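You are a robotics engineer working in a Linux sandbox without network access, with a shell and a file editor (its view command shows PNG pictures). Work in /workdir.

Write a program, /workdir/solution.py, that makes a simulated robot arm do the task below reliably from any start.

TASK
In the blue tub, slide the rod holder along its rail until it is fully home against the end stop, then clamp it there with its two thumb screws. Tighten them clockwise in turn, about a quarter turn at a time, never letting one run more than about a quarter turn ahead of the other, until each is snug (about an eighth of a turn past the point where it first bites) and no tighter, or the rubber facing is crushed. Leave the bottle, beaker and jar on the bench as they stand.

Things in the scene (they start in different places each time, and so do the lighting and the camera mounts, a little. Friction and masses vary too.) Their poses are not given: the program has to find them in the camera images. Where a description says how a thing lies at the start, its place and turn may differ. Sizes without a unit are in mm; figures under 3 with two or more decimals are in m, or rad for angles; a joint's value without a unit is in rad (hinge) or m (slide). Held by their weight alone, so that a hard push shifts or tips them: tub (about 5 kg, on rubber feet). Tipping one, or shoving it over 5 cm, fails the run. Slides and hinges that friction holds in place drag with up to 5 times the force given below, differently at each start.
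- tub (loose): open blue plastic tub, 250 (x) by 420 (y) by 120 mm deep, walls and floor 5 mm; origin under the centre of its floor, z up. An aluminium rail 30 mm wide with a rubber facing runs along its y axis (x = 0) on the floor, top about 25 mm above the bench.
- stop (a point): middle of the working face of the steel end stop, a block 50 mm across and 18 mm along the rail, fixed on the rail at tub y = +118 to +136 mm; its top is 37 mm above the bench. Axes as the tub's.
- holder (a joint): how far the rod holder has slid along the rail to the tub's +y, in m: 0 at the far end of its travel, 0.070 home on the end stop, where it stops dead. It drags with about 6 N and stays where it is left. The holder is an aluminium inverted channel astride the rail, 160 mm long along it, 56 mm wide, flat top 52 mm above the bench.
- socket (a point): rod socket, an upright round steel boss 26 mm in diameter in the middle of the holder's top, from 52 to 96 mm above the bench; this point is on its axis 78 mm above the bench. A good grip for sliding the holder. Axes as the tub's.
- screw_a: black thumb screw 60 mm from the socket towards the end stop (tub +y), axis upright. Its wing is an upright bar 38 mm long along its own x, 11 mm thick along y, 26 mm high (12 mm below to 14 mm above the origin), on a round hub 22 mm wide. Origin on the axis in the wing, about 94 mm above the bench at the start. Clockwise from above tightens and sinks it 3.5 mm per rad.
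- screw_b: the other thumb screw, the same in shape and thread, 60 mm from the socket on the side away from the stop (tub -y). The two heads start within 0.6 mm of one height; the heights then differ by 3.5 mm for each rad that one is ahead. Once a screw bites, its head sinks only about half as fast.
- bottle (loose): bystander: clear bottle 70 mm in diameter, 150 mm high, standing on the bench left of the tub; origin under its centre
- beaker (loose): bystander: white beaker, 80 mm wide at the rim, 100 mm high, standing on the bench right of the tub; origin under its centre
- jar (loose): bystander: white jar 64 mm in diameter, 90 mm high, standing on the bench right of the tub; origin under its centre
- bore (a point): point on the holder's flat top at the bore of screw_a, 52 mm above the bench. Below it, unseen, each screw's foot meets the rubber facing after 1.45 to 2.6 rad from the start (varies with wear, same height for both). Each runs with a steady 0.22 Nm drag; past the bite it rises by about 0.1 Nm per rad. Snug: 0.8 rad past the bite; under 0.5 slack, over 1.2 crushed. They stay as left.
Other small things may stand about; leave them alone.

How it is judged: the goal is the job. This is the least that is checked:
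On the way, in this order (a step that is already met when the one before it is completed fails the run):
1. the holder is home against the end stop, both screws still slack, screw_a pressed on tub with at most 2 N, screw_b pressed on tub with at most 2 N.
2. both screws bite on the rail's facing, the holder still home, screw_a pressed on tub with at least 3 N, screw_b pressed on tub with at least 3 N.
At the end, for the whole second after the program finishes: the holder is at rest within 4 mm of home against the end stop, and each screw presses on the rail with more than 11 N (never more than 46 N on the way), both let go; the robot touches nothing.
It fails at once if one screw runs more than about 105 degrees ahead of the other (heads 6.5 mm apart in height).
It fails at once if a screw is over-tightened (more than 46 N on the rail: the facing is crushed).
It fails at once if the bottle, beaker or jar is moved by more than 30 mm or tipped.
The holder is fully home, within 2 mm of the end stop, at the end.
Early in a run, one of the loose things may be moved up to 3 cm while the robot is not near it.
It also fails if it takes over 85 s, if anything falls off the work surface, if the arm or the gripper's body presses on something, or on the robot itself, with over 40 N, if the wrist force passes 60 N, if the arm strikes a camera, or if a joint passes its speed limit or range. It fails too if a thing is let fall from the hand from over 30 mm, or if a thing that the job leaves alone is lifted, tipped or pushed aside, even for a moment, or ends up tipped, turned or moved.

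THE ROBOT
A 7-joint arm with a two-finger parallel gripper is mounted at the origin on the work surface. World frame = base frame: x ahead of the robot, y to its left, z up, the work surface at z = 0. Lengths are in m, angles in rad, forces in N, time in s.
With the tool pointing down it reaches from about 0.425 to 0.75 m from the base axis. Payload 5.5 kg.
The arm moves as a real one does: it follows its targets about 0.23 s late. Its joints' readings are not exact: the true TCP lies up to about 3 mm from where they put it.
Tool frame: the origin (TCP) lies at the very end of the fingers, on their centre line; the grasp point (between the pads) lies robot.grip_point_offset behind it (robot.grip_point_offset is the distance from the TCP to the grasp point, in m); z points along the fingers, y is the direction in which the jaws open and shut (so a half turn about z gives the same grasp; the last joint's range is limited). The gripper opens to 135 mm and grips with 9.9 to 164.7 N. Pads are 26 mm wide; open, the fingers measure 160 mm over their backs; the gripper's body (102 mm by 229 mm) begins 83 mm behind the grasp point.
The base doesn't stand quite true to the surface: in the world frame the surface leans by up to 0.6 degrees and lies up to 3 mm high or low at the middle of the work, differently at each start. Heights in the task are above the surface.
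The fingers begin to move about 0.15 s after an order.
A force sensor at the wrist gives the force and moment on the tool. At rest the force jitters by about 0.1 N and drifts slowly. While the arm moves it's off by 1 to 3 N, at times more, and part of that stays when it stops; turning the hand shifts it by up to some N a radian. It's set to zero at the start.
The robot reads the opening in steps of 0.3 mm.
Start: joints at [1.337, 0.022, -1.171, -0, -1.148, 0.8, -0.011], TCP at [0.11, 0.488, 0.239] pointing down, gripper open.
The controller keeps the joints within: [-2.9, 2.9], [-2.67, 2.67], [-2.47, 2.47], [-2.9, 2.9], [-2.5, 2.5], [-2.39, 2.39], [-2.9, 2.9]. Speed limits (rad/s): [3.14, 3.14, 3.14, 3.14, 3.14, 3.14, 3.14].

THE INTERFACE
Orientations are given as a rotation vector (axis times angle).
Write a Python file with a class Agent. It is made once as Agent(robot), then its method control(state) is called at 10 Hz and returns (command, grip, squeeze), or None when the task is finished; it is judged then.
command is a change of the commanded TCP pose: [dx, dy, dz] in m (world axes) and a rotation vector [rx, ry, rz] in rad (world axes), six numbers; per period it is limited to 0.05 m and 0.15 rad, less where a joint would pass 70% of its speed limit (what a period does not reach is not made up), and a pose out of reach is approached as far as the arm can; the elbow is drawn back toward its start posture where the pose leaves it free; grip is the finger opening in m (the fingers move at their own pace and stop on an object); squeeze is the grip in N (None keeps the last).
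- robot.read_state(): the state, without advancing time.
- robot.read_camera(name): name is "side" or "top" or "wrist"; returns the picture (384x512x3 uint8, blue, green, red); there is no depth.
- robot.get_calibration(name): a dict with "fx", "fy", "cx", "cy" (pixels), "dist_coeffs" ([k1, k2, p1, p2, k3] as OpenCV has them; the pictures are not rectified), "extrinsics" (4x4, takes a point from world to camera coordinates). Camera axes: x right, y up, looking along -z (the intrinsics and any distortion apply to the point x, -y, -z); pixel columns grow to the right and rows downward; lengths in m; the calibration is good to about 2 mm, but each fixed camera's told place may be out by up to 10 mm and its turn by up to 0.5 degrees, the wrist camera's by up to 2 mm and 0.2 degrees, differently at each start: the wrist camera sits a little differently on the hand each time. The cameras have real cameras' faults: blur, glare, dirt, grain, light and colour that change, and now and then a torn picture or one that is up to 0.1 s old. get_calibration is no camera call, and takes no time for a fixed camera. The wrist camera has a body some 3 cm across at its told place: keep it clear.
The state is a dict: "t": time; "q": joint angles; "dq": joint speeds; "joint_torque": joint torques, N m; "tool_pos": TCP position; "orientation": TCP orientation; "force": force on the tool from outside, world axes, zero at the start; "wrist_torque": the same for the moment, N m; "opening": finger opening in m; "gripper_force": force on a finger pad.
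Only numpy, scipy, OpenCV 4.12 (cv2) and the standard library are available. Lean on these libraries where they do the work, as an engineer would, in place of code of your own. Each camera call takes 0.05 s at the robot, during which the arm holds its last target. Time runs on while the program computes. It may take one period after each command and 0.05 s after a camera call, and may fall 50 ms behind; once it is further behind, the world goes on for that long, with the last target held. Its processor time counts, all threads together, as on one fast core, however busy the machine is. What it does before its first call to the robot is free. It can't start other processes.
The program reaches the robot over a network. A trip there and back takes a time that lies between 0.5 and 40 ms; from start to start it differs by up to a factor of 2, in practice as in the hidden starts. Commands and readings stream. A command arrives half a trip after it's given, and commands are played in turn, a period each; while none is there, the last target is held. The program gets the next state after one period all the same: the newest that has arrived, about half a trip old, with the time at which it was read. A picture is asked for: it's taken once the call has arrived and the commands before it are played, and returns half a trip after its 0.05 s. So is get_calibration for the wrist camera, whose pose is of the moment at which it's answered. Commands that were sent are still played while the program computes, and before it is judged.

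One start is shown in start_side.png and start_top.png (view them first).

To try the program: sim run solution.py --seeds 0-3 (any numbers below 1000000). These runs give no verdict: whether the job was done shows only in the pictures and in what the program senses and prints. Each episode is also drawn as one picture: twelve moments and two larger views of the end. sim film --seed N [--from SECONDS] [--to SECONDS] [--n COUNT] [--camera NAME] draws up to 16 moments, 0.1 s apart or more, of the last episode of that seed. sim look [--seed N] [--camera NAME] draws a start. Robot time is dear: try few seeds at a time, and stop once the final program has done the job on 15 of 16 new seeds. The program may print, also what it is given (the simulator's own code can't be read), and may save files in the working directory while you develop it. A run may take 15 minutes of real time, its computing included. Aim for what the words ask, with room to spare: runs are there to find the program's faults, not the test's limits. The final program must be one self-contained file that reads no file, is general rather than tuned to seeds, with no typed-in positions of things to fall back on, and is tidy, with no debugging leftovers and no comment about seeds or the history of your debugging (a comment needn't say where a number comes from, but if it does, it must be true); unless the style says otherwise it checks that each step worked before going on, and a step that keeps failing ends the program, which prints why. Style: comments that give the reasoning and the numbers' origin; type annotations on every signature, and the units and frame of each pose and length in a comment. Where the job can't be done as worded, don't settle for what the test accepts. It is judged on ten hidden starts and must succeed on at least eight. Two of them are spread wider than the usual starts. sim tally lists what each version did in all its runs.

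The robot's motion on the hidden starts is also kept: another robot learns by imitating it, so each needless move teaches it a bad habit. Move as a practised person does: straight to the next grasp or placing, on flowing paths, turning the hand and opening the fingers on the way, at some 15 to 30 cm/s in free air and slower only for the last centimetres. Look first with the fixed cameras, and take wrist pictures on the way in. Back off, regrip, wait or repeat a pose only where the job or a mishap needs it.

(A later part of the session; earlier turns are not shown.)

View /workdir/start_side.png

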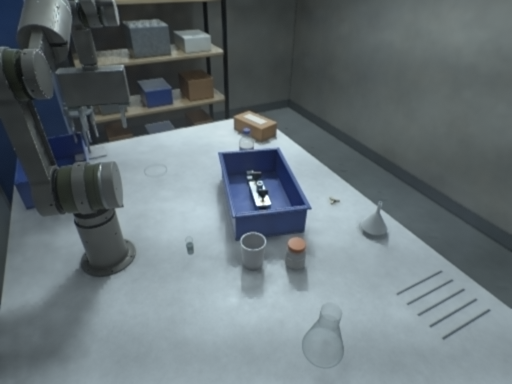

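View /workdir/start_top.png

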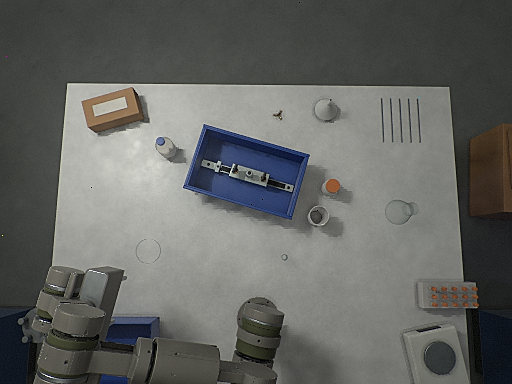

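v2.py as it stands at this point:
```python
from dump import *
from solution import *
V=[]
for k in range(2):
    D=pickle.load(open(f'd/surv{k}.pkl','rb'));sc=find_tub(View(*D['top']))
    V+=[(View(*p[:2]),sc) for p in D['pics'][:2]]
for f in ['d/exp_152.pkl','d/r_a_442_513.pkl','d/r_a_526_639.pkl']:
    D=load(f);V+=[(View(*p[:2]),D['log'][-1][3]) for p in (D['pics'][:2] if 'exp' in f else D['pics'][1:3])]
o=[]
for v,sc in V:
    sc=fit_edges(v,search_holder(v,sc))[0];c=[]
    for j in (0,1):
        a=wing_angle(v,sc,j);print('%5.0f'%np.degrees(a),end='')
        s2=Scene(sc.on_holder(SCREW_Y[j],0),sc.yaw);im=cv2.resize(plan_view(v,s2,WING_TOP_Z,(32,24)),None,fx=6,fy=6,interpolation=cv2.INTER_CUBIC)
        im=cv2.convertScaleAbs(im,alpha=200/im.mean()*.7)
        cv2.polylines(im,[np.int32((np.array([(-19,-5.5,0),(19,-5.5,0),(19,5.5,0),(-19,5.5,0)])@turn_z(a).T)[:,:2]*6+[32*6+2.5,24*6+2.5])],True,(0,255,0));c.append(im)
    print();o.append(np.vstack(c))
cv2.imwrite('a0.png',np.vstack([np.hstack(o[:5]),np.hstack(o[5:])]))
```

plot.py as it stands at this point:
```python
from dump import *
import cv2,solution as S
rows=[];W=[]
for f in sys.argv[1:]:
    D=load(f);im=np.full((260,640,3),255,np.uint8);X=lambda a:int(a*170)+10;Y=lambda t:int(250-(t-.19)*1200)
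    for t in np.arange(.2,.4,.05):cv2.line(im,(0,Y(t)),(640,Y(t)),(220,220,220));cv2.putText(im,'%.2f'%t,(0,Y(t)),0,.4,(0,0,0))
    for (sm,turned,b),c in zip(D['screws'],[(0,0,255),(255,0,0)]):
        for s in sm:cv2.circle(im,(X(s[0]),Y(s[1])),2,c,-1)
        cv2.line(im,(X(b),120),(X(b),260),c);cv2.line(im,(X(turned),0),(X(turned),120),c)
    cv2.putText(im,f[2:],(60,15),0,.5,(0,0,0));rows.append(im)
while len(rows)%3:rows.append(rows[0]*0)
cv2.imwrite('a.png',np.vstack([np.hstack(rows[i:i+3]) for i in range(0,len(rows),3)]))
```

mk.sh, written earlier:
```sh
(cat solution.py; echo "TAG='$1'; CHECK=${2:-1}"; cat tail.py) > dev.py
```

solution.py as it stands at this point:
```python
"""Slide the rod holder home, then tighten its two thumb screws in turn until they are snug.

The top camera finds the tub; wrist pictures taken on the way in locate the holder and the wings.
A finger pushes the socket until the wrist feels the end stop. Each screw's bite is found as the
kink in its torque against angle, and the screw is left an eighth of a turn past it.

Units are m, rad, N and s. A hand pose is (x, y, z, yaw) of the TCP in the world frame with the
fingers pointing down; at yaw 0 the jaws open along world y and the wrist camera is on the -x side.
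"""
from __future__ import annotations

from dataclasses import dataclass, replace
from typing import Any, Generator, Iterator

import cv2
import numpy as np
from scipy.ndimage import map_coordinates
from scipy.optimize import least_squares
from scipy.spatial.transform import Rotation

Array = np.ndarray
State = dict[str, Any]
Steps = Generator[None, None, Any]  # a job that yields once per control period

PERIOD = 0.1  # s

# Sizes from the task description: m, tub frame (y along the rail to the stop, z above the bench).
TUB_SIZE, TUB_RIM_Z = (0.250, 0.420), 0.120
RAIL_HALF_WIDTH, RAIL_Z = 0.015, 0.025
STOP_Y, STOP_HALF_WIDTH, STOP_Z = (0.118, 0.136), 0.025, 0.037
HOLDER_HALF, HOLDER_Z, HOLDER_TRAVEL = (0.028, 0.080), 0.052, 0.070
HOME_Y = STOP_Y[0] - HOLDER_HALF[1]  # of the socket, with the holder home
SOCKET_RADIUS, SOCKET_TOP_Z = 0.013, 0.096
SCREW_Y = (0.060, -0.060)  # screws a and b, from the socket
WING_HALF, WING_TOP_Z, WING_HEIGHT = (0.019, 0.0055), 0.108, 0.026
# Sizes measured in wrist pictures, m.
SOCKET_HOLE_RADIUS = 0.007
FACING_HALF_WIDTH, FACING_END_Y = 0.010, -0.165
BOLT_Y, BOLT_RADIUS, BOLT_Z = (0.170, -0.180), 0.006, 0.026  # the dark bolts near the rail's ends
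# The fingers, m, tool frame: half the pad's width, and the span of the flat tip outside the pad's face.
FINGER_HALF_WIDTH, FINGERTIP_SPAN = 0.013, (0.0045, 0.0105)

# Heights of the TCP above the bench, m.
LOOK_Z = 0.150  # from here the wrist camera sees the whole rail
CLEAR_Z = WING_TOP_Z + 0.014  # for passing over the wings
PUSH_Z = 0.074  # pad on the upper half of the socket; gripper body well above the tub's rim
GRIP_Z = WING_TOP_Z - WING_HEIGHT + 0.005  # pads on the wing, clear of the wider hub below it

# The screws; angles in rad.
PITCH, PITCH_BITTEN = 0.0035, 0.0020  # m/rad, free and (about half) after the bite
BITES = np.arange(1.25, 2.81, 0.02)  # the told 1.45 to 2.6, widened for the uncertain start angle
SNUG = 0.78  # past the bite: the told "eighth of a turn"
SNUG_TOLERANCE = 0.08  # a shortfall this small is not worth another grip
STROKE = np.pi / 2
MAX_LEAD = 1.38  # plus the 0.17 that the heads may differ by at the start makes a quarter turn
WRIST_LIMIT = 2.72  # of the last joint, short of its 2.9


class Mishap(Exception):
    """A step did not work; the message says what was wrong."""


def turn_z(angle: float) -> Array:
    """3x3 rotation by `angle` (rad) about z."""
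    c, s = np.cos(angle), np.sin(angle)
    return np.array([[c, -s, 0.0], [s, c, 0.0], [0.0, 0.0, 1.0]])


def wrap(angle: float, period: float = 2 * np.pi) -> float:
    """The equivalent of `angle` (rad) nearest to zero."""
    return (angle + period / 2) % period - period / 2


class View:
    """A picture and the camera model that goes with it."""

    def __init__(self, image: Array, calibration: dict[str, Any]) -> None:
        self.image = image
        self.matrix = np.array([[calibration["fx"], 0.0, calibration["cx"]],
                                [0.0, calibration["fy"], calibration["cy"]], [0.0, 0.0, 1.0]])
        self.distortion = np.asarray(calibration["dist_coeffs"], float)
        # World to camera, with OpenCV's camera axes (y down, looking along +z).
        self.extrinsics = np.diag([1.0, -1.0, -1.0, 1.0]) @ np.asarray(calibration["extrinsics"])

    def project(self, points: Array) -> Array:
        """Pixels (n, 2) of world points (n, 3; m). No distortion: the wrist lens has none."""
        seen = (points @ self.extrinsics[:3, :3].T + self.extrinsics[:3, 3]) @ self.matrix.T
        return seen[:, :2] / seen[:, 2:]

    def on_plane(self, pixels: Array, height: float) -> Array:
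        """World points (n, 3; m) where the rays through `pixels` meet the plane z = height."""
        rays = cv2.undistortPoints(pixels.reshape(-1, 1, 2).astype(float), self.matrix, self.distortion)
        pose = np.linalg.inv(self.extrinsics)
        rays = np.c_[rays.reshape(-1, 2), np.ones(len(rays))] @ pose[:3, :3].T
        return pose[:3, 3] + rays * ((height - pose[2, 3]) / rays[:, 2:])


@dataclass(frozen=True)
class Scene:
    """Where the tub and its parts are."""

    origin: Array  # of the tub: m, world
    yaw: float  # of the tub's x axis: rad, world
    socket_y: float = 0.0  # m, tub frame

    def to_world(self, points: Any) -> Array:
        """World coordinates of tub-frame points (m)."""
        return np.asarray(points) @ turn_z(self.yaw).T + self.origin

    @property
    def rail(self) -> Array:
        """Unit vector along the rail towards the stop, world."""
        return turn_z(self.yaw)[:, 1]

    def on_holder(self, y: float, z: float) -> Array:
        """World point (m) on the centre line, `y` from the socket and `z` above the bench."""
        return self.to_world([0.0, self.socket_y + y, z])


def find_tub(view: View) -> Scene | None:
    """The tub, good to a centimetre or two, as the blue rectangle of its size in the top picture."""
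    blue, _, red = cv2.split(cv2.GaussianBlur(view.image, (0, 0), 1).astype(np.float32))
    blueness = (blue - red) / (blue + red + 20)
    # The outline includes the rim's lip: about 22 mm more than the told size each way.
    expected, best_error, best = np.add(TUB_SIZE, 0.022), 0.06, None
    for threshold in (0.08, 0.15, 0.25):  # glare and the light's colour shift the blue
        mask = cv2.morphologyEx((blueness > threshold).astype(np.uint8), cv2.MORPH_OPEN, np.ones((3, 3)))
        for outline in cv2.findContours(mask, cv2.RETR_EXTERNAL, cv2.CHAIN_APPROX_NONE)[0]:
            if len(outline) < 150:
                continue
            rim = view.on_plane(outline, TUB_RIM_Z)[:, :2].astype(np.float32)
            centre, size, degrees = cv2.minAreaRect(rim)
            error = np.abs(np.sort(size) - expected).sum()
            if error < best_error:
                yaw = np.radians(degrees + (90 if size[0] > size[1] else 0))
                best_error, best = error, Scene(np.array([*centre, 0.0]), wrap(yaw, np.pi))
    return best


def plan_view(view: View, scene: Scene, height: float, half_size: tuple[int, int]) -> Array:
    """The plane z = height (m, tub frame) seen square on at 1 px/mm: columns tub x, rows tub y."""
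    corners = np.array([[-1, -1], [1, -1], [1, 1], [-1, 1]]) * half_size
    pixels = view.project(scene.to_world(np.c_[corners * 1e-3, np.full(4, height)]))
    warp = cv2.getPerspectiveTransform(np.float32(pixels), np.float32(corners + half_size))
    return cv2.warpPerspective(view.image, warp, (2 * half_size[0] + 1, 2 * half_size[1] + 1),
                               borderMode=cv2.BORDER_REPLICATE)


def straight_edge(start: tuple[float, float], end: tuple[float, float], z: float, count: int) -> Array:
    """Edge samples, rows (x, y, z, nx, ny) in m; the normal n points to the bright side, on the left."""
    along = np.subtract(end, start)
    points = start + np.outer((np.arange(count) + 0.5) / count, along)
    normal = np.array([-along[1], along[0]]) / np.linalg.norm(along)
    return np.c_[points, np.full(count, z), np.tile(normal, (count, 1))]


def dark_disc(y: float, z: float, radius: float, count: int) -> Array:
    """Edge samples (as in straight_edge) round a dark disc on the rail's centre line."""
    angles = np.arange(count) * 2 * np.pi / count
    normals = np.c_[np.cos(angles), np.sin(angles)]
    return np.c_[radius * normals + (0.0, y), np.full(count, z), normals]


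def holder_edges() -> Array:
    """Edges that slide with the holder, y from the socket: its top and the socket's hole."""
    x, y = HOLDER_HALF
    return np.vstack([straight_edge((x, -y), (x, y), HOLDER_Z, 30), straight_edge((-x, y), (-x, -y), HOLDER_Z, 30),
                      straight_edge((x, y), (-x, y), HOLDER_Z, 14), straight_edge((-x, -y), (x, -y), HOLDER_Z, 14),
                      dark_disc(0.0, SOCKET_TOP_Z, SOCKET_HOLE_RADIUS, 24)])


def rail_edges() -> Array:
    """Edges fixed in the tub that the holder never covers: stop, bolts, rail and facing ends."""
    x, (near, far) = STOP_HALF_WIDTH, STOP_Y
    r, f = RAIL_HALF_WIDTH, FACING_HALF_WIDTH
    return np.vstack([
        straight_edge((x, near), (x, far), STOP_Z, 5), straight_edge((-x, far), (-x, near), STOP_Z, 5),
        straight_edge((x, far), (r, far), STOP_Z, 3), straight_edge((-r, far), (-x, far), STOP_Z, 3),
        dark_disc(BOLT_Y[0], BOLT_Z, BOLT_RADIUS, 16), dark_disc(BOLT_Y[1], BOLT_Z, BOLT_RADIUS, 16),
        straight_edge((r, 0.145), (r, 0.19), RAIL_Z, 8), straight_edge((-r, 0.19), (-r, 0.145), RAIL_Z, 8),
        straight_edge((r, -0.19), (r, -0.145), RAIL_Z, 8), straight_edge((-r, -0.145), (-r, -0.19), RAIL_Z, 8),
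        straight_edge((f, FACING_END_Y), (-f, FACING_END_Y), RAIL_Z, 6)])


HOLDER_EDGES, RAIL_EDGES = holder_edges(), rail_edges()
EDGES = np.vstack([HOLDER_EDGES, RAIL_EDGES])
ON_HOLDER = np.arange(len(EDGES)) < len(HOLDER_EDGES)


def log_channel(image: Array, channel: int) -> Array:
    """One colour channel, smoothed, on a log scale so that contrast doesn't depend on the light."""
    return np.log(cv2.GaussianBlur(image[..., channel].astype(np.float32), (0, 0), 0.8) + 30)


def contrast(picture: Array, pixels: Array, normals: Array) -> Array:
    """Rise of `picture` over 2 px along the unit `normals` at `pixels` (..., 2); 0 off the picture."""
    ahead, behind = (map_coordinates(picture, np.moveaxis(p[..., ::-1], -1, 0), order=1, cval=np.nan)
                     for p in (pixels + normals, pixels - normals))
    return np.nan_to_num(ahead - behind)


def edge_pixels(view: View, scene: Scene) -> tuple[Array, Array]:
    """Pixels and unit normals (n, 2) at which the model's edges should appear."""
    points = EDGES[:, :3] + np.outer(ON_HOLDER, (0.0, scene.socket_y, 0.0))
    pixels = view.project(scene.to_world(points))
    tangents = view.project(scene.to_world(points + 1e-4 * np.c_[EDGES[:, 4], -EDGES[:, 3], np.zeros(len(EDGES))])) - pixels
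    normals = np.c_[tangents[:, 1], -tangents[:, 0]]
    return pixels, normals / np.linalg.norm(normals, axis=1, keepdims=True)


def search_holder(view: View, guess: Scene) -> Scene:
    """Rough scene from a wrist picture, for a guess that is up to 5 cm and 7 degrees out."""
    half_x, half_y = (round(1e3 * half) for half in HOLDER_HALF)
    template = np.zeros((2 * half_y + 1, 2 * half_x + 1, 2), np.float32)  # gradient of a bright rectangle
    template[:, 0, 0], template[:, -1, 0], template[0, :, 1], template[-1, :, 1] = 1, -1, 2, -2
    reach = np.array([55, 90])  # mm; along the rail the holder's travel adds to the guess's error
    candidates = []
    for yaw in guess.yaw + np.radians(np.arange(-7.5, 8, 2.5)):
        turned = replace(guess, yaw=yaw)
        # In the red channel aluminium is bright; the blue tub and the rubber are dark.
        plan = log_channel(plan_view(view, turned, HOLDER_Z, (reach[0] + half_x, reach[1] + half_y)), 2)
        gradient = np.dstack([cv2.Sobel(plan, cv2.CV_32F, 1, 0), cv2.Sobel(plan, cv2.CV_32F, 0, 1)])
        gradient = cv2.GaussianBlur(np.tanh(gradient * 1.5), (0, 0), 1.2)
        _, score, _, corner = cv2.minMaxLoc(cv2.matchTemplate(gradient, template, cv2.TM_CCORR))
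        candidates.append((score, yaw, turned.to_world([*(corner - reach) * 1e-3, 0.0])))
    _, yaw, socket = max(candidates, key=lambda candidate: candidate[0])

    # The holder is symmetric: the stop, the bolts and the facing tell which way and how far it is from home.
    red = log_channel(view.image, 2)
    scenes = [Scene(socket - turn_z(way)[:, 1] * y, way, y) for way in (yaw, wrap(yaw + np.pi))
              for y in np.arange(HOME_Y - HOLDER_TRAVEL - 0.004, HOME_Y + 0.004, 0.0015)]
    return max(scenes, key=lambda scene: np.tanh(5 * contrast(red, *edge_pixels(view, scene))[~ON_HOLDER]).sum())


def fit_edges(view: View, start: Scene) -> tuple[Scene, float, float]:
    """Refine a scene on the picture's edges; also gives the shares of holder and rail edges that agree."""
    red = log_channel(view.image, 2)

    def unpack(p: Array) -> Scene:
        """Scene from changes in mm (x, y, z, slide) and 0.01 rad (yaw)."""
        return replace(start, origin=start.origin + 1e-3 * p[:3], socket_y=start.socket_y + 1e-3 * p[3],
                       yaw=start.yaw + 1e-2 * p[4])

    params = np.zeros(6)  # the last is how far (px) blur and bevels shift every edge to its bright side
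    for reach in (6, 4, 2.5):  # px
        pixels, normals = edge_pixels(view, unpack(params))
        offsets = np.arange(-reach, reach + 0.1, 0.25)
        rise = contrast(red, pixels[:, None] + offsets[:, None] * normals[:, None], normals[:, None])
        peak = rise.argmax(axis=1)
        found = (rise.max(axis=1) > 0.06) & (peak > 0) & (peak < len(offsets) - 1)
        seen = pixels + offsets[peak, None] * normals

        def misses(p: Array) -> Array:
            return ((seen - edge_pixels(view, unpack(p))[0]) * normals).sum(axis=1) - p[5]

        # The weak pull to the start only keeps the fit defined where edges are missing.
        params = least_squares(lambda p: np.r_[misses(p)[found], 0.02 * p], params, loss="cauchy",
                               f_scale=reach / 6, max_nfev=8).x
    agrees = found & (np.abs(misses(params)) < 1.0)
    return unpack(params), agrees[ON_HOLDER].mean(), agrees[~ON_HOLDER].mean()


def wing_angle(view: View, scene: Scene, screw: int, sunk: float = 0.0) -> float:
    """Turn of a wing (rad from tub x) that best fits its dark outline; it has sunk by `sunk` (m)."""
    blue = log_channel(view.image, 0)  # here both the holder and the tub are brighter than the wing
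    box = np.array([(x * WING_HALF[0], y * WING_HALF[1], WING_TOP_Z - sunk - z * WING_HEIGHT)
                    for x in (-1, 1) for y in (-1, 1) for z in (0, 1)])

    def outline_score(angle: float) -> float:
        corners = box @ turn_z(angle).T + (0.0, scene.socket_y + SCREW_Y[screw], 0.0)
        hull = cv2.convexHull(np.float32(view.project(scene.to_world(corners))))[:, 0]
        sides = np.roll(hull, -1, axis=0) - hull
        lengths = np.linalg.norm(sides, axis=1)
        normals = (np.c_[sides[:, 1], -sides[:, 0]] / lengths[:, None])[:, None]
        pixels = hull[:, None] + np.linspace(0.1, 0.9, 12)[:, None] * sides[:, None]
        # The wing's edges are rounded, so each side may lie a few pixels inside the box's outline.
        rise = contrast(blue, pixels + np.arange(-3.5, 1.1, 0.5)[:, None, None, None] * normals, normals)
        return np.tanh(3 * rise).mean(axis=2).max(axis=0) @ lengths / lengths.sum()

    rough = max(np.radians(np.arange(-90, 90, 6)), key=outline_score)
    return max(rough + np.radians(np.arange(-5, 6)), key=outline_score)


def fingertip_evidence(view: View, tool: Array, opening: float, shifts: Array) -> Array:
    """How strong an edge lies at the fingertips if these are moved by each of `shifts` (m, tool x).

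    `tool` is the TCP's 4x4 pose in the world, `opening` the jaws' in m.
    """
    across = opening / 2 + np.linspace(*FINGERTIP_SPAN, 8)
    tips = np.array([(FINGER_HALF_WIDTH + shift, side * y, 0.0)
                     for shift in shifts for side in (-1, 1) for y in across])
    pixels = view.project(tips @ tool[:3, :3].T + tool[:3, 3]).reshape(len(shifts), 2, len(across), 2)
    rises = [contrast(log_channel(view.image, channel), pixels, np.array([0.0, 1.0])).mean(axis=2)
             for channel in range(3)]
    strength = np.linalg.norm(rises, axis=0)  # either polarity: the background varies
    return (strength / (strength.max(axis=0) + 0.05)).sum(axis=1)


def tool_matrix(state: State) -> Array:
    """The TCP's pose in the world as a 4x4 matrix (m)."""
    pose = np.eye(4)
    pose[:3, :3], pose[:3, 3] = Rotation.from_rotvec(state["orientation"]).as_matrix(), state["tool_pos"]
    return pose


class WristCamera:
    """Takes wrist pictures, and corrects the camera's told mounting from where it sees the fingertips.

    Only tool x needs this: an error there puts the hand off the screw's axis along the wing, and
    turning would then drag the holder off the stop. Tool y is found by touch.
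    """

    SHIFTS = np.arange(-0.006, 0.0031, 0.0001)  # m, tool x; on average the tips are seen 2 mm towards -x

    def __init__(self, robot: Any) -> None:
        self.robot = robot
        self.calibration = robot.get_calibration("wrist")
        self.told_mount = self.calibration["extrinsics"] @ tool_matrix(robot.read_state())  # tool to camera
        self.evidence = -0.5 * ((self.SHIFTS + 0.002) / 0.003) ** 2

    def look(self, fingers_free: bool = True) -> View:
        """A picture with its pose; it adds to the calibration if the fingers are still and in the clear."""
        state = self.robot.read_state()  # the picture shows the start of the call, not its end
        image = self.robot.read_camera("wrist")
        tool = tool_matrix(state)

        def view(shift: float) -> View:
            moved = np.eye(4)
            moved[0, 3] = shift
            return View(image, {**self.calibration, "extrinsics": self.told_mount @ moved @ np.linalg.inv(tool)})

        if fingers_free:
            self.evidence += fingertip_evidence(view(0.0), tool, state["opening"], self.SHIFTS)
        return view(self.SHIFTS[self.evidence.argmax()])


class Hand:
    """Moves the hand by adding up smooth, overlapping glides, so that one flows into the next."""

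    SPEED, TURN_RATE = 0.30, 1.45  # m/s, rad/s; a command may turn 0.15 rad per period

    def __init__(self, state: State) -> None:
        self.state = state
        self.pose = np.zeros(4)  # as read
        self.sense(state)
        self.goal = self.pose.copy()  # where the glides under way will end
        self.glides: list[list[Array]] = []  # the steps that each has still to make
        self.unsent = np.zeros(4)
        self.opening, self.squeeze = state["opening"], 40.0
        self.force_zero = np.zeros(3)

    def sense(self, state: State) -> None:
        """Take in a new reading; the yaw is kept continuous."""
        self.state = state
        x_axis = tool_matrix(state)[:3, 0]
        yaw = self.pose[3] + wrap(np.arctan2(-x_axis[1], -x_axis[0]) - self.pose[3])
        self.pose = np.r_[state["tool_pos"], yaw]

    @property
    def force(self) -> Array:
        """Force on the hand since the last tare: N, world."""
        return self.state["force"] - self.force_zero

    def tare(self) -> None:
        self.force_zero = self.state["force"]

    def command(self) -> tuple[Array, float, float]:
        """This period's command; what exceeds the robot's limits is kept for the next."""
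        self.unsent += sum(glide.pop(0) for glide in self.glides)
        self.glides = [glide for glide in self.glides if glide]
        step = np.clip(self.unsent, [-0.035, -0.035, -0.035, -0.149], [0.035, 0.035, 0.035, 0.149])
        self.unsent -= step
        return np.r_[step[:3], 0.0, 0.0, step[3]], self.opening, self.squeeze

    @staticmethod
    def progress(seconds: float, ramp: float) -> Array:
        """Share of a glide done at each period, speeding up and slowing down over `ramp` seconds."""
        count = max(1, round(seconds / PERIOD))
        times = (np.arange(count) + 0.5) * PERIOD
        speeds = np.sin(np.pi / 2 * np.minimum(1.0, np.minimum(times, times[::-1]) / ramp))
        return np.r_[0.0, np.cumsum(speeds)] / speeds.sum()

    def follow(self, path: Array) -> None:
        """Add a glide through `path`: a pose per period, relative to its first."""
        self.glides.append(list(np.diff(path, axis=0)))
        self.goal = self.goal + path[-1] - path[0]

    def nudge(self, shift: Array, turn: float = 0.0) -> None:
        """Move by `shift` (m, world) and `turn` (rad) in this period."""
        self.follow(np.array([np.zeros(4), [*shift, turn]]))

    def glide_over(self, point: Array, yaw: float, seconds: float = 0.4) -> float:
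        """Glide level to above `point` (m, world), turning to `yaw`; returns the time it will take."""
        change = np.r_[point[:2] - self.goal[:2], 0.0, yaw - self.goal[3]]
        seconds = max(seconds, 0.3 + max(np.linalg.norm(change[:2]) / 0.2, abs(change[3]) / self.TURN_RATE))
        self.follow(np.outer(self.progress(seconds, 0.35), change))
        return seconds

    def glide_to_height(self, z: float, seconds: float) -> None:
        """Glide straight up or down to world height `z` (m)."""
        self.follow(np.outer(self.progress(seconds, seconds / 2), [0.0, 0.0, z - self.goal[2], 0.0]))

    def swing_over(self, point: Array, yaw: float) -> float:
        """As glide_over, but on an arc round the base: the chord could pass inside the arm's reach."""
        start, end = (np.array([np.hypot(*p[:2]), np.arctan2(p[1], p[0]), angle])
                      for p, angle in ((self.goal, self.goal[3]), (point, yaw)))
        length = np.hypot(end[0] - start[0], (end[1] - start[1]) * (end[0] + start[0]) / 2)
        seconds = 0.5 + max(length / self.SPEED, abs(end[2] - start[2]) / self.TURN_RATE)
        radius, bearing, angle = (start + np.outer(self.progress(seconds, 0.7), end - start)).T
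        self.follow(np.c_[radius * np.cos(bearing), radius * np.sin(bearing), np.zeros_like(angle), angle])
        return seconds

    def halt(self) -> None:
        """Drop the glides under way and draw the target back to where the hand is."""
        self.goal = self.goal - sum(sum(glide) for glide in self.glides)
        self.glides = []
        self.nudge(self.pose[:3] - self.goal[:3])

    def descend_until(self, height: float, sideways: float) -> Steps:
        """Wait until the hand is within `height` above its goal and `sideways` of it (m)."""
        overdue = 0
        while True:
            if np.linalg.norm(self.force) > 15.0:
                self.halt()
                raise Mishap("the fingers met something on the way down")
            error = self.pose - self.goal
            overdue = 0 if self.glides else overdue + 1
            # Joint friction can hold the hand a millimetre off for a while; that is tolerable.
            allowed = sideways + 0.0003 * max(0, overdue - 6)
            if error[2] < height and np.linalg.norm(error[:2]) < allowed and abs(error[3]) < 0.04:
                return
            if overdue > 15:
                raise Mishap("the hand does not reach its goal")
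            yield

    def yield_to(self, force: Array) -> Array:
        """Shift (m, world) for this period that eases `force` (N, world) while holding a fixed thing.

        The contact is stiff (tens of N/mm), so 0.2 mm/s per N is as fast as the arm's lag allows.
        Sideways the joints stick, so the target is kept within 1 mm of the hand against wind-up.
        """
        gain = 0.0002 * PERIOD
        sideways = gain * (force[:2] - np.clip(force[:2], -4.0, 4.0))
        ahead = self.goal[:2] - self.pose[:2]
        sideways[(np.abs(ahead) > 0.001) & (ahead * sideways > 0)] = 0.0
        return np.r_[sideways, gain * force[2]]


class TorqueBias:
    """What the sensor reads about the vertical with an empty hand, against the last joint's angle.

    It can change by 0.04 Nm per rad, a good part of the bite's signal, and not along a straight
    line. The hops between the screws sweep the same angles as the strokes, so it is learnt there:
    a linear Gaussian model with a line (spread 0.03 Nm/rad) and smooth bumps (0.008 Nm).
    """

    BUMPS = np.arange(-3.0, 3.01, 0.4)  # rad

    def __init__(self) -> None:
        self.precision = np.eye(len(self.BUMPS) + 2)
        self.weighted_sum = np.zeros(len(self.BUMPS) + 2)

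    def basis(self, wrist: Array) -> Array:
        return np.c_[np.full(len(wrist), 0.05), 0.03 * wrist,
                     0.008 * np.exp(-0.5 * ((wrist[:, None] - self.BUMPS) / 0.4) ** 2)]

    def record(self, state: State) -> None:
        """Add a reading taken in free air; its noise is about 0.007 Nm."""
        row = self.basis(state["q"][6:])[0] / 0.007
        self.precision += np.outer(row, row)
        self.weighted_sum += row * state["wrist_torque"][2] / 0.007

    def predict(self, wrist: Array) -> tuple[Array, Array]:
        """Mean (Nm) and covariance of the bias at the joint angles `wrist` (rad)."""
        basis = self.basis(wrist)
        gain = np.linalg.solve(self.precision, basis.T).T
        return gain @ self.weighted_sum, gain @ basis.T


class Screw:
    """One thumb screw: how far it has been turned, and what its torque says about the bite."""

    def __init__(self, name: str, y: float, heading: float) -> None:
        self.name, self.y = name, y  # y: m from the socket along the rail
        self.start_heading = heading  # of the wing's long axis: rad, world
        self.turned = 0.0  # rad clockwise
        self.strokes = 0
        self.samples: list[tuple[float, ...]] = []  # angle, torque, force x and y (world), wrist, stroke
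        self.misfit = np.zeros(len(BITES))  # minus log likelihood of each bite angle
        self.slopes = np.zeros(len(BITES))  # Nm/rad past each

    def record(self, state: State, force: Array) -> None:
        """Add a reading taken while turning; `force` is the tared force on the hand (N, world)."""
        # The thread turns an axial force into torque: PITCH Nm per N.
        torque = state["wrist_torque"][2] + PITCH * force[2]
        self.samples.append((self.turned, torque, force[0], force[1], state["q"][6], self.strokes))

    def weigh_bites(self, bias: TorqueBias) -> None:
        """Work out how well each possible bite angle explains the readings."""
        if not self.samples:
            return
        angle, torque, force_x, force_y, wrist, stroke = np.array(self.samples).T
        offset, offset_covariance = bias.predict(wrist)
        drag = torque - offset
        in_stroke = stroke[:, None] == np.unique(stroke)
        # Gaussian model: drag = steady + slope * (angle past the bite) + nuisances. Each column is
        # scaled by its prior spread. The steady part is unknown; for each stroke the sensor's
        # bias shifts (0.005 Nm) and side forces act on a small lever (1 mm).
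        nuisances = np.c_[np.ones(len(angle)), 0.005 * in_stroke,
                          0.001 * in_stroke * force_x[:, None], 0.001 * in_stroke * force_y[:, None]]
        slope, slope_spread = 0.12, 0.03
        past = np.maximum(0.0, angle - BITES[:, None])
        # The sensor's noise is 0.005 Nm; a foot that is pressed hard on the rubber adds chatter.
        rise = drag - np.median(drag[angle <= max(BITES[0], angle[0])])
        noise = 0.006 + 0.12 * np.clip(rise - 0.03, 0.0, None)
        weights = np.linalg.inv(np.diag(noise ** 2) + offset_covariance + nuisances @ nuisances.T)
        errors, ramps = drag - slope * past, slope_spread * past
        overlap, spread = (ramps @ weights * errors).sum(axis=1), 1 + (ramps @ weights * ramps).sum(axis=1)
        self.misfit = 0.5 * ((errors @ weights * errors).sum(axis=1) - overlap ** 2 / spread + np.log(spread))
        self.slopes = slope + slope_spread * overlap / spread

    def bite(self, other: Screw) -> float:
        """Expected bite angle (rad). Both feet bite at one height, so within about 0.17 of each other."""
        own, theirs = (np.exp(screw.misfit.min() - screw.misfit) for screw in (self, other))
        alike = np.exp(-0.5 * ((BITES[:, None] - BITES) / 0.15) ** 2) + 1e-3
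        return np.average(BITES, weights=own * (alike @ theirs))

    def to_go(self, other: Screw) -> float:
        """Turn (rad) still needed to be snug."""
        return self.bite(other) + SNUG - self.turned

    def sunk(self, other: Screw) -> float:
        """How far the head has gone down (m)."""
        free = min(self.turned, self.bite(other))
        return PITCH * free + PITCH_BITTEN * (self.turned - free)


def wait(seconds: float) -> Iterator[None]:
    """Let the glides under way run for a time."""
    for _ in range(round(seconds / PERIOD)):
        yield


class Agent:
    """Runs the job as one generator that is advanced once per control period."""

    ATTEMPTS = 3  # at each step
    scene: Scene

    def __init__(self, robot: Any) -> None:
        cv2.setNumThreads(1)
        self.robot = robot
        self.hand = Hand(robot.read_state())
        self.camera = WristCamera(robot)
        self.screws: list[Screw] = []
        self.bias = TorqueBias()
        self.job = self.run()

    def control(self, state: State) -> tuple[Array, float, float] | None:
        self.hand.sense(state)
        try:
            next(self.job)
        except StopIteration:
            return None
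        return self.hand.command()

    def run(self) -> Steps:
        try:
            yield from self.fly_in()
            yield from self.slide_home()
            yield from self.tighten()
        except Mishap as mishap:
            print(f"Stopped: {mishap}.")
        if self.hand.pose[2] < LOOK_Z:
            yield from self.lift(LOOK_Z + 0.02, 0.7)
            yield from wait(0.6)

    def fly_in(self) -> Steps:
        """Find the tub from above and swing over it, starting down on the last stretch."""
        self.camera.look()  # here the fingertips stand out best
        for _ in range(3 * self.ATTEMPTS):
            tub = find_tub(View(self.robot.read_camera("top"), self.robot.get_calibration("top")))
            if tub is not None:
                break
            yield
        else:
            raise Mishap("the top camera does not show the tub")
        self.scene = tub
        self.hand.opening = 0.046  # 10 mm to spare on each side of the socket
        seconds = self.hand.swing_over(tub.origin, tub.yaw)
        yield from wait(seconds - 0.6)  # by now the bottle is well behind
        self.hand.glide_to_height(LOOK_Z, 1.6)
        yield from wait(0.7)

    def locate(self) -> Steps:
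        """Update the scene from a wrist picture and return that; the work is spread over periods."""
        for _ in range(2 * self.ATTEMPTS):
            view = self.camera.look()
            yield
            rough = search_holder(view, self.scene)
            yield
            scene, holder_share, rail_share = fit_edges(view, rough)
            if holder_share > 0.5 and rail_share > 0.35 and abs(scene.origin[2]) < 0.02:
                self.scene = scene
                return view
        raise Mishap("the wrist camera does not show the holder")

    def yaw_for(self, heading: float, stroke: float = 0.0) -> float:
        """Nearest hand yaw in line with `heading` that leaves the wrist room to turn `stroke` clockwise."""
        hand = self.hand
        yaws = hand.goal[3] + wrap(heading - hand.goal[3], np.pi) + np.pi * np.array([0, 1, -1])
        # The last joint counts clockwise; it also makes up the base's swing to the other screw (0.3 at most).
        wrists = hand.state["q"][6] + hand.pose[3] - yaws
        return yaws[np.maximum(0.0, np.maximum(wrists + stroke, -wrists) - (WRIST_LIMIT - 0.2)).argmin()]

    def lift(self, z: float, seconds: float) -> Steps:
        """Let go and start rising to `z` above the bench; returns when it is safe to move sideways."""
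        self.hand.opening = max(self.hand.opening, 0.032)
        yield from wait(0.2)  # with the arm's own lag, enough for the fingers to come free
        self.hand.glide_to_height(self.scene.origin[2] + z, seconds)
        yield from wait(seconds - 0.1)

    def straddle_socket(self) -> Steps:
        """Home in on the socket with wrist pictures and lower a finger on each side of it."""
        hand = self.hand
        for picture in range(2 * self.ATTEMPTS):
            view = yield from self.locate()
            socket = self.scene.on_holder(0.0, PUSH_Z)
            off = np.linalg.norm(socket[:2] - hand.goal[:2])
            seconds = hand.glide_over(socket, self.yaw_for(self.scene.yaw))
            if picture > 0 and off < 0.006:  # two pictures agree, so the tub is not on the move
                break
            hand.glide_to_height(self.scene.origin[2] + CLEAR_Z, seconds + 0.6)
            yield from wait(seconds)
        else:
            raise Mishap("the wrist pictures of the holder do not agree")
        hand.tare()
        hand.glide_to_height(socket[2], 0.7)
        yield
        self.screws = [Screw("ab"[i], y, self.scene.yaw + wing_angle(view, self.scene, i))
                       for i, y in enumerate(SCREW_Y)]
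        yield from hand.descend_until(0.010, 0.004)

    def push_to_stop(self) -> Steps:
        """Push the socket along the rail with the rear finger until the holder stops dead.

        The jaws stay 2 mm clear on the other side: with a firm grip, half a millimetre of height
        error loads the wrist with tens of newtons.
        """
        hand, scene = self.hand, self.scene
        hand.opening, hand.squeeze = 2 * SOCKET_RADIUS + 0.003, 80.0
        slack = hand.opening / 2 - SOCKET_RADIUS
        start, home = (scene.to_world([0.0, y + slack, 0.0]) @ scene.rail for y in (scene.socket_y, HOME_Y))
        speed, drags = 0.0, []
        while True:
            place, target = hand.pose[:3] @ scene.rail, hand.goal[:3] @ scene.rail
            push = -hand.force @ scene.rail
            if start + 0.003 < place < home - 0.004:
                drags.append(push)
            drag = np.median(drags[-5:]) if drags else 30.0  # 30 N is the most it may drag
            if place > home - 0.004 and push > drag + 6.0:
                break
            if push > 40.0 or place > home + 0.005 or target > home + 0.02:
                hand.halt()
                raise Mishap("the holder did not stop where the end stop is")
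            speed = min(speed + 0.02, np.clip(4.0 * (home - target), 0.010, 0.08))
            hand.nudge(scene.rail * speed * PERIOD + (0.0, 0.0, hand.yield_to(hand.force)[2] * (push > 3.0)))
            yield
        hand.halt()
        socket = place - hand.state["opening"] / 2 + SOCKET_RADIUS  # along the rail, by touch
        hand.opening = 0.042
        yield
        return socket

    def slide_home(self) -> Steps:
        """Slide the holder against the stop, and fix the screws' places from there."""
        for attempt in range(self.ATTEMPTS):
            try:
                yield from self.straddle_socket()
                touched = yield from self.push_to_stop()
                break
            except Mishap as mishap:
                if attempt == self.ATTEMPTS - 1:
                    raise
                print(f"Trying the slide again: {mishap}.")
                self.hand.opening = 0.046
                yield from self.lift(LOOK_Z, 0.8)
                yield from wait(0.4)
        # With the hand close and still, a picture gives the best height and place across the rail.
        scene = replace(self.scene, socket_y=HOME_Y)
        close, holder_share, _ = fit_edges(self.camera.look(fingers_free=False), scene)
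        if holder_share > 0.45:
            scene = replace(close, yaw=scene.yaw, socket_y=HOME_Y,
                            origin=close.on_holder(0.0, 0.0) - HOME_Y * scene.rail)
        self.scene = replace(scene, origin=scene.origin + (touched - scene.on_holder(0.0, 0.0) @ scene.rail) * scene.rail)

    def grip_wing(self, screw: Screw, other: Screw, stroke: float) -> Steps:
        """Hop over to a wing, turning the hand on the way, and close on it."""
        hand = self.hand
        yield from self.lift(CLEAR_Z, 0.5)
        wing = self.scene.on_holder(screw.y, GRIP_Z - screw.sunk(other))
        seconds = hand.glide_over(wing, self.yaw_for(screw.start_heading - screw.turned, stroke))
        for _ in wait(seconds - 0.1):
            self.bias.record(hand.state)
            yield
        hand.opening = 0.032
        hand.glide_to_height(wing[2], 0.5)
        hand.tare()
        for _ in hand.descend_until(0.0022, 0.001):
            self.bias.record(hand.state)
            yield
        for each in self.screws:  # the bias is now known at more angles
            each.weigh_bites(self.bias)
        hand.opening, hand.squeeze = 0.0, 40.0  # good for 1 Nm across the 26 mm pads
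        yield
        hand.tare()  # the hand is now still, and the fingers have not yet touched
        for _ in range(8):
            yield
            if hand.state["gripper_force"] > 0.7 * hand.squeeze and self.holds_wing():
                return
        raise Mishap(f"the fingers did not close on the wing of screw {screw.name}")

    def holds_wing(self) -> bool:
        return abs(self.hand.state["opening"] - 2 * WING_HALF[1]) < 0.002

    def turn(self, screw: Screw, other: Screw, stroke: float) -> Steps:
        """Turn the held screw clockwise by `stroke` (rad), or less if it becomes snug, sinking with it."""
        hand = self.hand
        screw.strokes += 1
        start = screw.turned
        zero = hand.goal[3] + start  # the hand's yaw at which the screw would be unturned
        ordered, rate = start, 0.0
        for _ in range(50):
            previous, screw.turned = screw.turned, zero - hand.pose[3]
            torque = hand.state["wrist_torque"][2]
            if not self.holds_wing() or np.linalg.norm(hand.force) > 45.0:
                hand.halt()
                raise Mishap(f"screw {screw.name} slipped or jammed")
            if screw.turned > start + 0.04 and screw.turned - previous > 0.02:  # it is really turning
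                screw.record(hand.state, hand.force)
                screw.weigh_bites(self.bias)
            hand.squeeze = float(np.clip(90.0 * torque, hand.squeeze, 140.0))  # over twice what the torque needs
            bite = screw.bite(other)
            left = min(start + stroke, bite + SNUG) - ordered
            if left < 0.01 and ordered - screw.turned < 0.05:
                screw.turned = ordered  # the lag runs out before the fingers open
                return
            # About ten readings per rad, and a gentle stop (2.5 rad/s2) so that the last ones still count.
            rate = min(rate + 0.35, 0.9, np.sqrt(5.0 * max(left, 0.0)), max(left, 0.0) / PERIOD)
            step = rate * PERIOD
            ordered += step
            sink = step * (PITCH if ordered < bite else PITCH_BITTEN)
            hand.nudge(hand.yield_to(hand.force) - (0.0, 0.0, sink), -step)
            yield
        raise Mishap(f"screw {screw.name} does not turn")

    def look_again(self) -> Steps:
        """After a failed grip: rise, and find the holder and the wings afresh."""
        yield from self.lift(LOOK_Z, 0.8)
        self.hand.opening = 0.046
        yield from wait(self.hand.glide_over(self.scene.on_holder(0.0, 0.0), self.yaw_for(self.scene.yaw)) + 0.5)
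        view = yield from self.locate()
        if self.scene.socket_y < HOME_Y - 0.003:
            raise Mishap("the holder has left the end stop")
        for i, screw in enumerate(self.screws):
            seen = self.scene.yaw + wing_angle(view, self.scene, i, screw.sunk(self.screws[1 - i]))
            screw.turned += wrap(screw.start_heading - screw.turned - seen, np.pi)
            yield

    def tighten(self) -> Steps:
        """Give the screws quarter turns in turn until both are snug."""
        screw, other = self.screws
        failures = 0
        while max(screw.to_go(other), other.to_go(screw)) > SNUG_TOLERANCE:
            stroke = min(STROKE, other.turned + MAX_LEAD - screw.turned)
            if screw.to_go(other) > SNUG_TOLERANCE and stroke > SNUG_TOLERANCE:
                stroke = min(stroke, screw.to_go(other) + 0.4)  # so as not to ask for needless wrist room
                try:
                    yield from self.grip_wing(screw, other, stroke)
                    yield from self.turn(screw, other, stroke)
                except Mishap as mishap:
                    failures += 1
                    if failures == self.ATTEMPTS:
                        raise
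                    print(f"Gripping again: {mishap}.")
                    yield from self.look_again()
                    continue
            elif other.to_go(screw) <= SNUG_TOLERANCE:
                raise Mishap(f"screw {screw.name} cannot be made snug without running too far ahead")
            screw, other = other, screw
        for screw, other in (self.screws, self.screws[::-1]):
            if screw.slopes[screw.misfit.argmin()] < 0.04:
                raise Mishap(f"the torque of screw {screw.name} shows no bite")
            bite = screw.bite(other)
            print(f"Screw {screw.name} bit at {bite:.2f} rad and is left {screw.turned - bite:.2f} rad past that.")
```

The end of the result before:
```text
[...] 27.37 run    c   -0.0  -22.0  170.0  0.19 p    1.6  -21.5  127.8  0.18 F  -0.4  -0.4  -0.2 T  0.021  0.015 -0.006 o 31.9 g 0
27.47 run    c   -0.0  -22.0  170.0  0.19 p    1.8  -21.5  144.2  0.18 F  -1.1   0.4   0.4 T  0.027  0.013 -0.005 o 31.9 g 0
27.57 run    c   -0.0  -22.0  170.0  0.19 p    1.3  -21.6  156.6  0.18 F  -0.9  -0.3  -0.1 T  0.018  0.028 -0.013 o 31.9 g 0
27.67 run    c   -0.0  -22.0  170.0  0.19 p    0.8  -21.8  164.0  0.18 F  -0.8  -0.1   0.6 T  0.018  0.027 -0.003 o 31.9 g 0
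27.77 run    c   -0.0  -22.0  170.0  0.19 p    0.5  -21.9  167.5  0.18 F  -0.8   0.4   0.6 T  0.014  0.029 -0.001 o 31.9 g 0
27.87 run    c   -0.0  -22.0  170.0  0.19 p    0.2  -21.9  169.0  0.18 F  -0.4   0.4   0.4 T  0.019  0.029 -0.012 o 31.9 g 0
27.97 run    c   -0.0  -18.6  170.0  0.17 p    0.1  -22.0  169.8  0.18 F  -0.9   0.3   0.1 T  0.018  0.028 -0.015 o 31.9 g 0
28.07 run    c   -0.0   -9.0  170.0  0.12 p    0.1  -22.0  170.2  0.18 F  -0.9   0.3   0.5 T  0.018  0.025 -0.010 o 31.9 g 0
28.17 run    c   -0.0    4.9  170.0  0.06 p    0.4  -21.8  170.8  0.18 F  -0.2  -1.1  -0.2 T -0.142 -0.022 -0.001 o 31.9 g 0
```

```bash
cd /workdir; python3 - <<'E'
s=open('solution.py').read()
def rep(a,b):
    global s
    assert s.count(a)==1,a
    s=s.replace(a,b)
rep('''    rough = max(np.radians(np.arange(-90, 90, 6)), key=outline_score)
    return max(rough + np.radians(np.arange(-5, 6)), key=outline_score)
''','''    def sharpness(angle: float) -> float:
        """At the right angle the wing's long edges stay sharp when averaged along its length."""
        wing = Scene(scene.on_holder(SCREW_Y[screw], 0.0), scene.yaw + angle)
        profile = np.log(plan_view(view, wing, WING_TOP_Z - sunk, (14, 8)) + 30.0).mean(axis=1)
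        return (np.diff(profile, axis=0) ** 2).sum()

    rough = max(np.radians(np.arange(-90, 90, 6)), key=outline_score)
    return max(rough + np.radians(np.arange(-12, 13)), key=sharpness)
''')
rep("(rad from tub x) that best fits its dark outline; it has sunk","(rad from tub x), roughly from its dark outline, then finely; it has sunk")
rep('''            allowed = sideways + 0.0003 * max(0, overdue - 6)
            if error[2] < height and np.linalg.norm(error[:2]) < allowed and abs(error[3]) < 0.04:''','''            extra = 0.0003 * max(0, overdue - 6)
            if error[2] < height + extra and np.linalg.norm(error[:2]) < sideways + extra and abs(error[3]) < 0.04:''')
rep('''        speed, drags = 0.0, []
        while True:
            place, target = hand.pose[:3] @ scene.rail, hand.goal[:3] @ scene.rail
            push = -hand.force @ scene.rail
            if start + 0.003 < place < home - 0.004:
                drags.append(push)
            drag = np.median(drags[-5:]) if drags else 30.0  # 30 N is the most it may drag
            if place > home - 0.004 and push > drag + 6.0:
                break
            if push > 40.0 or place > home + 0.005 or target > home + 0.02:
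''','''        speed, place, drags = 0.0, start, []
        while True:
            previous, place, target = place, hand.pose[:3] @ scene.rail, hand.goal[:3] @ scene.rail
            push = -hand.force @ scene.rail
            drag = np.median(drags[-9:]) if drags else 30.0  # 30 N is the most it may drag
            near_home = abs(place - home) < 0.006  # twice the camera's error
            if near_home and push > drag + 6.0 and place - previous < 0.0005:
                break
            if place > start + 0.004 and place - previous > 0.0007:  # sliding
                drags.append(push)
            if push > 42.0 or place > home + 0.006 or target > home + 0.02:
''')
rep('''            speed = min(speed + 0.02,''','''            # Up to 8 cm/s, then 1 cm/s for the touch: the push then grows by only about 3 N a period.
            speed = min(speed + 0.02,''')
rep('''                yield from wait(0.4)
        # With''','''                yield from wait(0.4)
                yield from self.locate()
                if self.screws and self.scene.socket_y > HOME_Y - 0.0015:
                    return  # it is home after all: the tub gave way before the push rose
        # With''')
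rep("WRIST_LIMIT = 2.72  # of the last joint, short of its 2.9","WRIST_LIMIT = 2.55  # the last joint's 2.9, less the base's swing from screw to screw (0.3 at most)")
rep('''        # The last joint counts clockwise; it also makes up the base's swing to the other screw (0.3 at most).
        wrists = hand.state["q"][6] + hand.pose[3] - yaws
''','''        wrists = hand.state["q"][6] + hand.pose[3] - yaws  # the last joint counts clockwise
''')
rep("(WRIST_LIMIT - 0.2)","WRIST_LIMIT")
rep("The jaws stay 2 mm clear on the other side","The other finger stays 3 mm clear")
open('solution.py','w').write(s)
E
python3 v2.py; sh mk.sh b; sim run dev.py --seeds 5-6;  sim run dev.py --seeds 9-10; python3 plot.py d/r_b*
```

View /workdir/a.png

```text
   -4   -2
   -4   -1
   -2   -2
   -3   -2
   -6   -3
   -6   -3
   -6   -5
   -7   -5
   -6   -1
   -6    0
seed 5: ran (30.82 s)
  peaks (forces smoothed over 0.04 s; joint_speed as a share of its limit): {'wrist_N': 21.51, 'joint_speed': 0.51}
  printed:
    fit t=2.9 [524.  126.6  -2.3] yaw -0.1487 y -14.8  0.84 0.90 shift 0.3
    fit t=3.5 [524.  126.6  -2.2] yaw -0.1490 y -15.0  0.83 0.79 shift 0.3
    fit t=6.3 [532.3 178.5  -1.8] yaw -0.1423 y 37.5  0.54 0.41 shift 0.3
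    Screw a bit at 2.03 rad and is left 0.77 rad past that.
    Screw b bit at 2.16 rad and is left 0.80 rad past that.
    done t=28.3 wings [-6, 0] slopes [0.121, 0.132] strokes [2, 2] socket [532.2 177.4  -1.8]
    fit t=29.5 [531.9 178.4  -2.6] yaw -0.1493 y 37.4  0.83 0.87 shift 0.3
    /workdir/d/r_b_526_639.pkl
seed 6: ran (35.32 s)
  peaks (forces smoothed over 0.04 s; joint_speed as a share of its limit): {'wrist_N': 20.57, 'joint_speed': 0.52}
  printed:
    fit t=3.6 [ 460.5 -129.5    2.8] yaw -0.0830 y -29.5  0.77 0.98 shift -1.9
    fit t=4.2 [ 460.4 -129.3    2.7] yaw -0.0816 y -29.8  0.74 0.93 shift -2.0
    fit t=7.1 [466.5 -61.2   2.4] yaw -0.0797 y 37.9  0.51 0.43 shift -2.0
    Screw a bit at 2.36 rad and is left 0.78 rad past that.
    Screw b bit at 2.40 rad and is left 0.74 rad past that.
    done t=32.6 wings [-7, -3] slopes [0.103, 0.117] strokes [3, 2] socket [466.4 -62.4   2.4]
    fit t=34.0 [466.3 -61.3   2.8] yaw -0.0836 y 38.3  0.76 0.94 shift -2.0
    /workdir/d/r_b_463_399.pkl
seed 5 drawn, picture: /workdir/pics/film_8_5.png
seed 6 drawn, picture: /workdir/pics/film_8_6.png
2 run
seed 9: ran (30.97 s)
  peaks (forces smoothed over 0.04 s; joint_speed as a share of its limit): {'wrist_N': 25.38, 'joint_speed': 0.5}
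  printed:
    fit t=3.4 [659.   58.4  -4.2] yaw 0.1877 y -17.5  0.82 0.80 shift -1.5
    fit t=4.0 [657.5  66.9  -2.4] yaw 0.2011 y -17.3  0.79 0.60 shift -1.5
    fit t=4.7 [657.7  67.1  -2.6] yaw 0.2023 y -17.1  0.64 0.56 shift -1.5
    fit t=7.4 [648.1 122.2  -3.9] yaw 0.2123 y 38.2  0.54 0.45 shift -1.5
    Screw a bit at 1.78 rad and is left 0.79 rad past that.
    Screw b bit at 1.84 rad and is left 0.79 rad past that.
    done t=28.3 wings [-3, -6] slopes [0.097, 0.122] strokes [2, 2] socket [648.4 120.7  -3.9]
    fit t=29.6 [646.8 121.5  -2.9] yaw 0.1974 y 38.4  0.77 0.66 shift -1.5
    /workdir/d/r_b_656_583.pkl
seed 10: ran (31.88 s, 0.06 s of it while the program computed)
  peaks (forces smoothed over 0.04 s; joint_speed as a share of its limit): {'wrist_N': 19.71, 'joint_speed': 0.5}
  printed:
    fit t=4.0 [ 674.7 -119.7   -2.9] yaw -0.2395 y -25.2  0.80 0.90 shift -2.0
    fit t=4.6 [ 674.6 -119.4   -2.8] yaw -0.2397 y -24.9  0.78 0.90 shift -2.0
    fit t=8.0 [690.7 -56.7  -3.5] yaw -0.2359 y 37.9  0.51 0.41 shift -2.0
    Screw a bit at 1.90 rad and is left 0.80 rad past that.
    Screw b bit at 1.78 rad and is left 0.80 rad past that.
    done t=29.2 wings [-1, -7] slopes [0.128, 0.121] strokes [2, 2] socket [690.7 -56.6  -3.5]
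    fit t=30.5 [690.2 -56.6  -3.1] yaw -0.2399 y 38.4  0.65 0.83 shift -2.0
    /workdir/d/r_b_681_406.pkl
seed 9 drawn, picture: /workdir/pics/film_10_9.png
seed 10 drawn, picture: /workdir/pics/film_10_10.png
2 run
```

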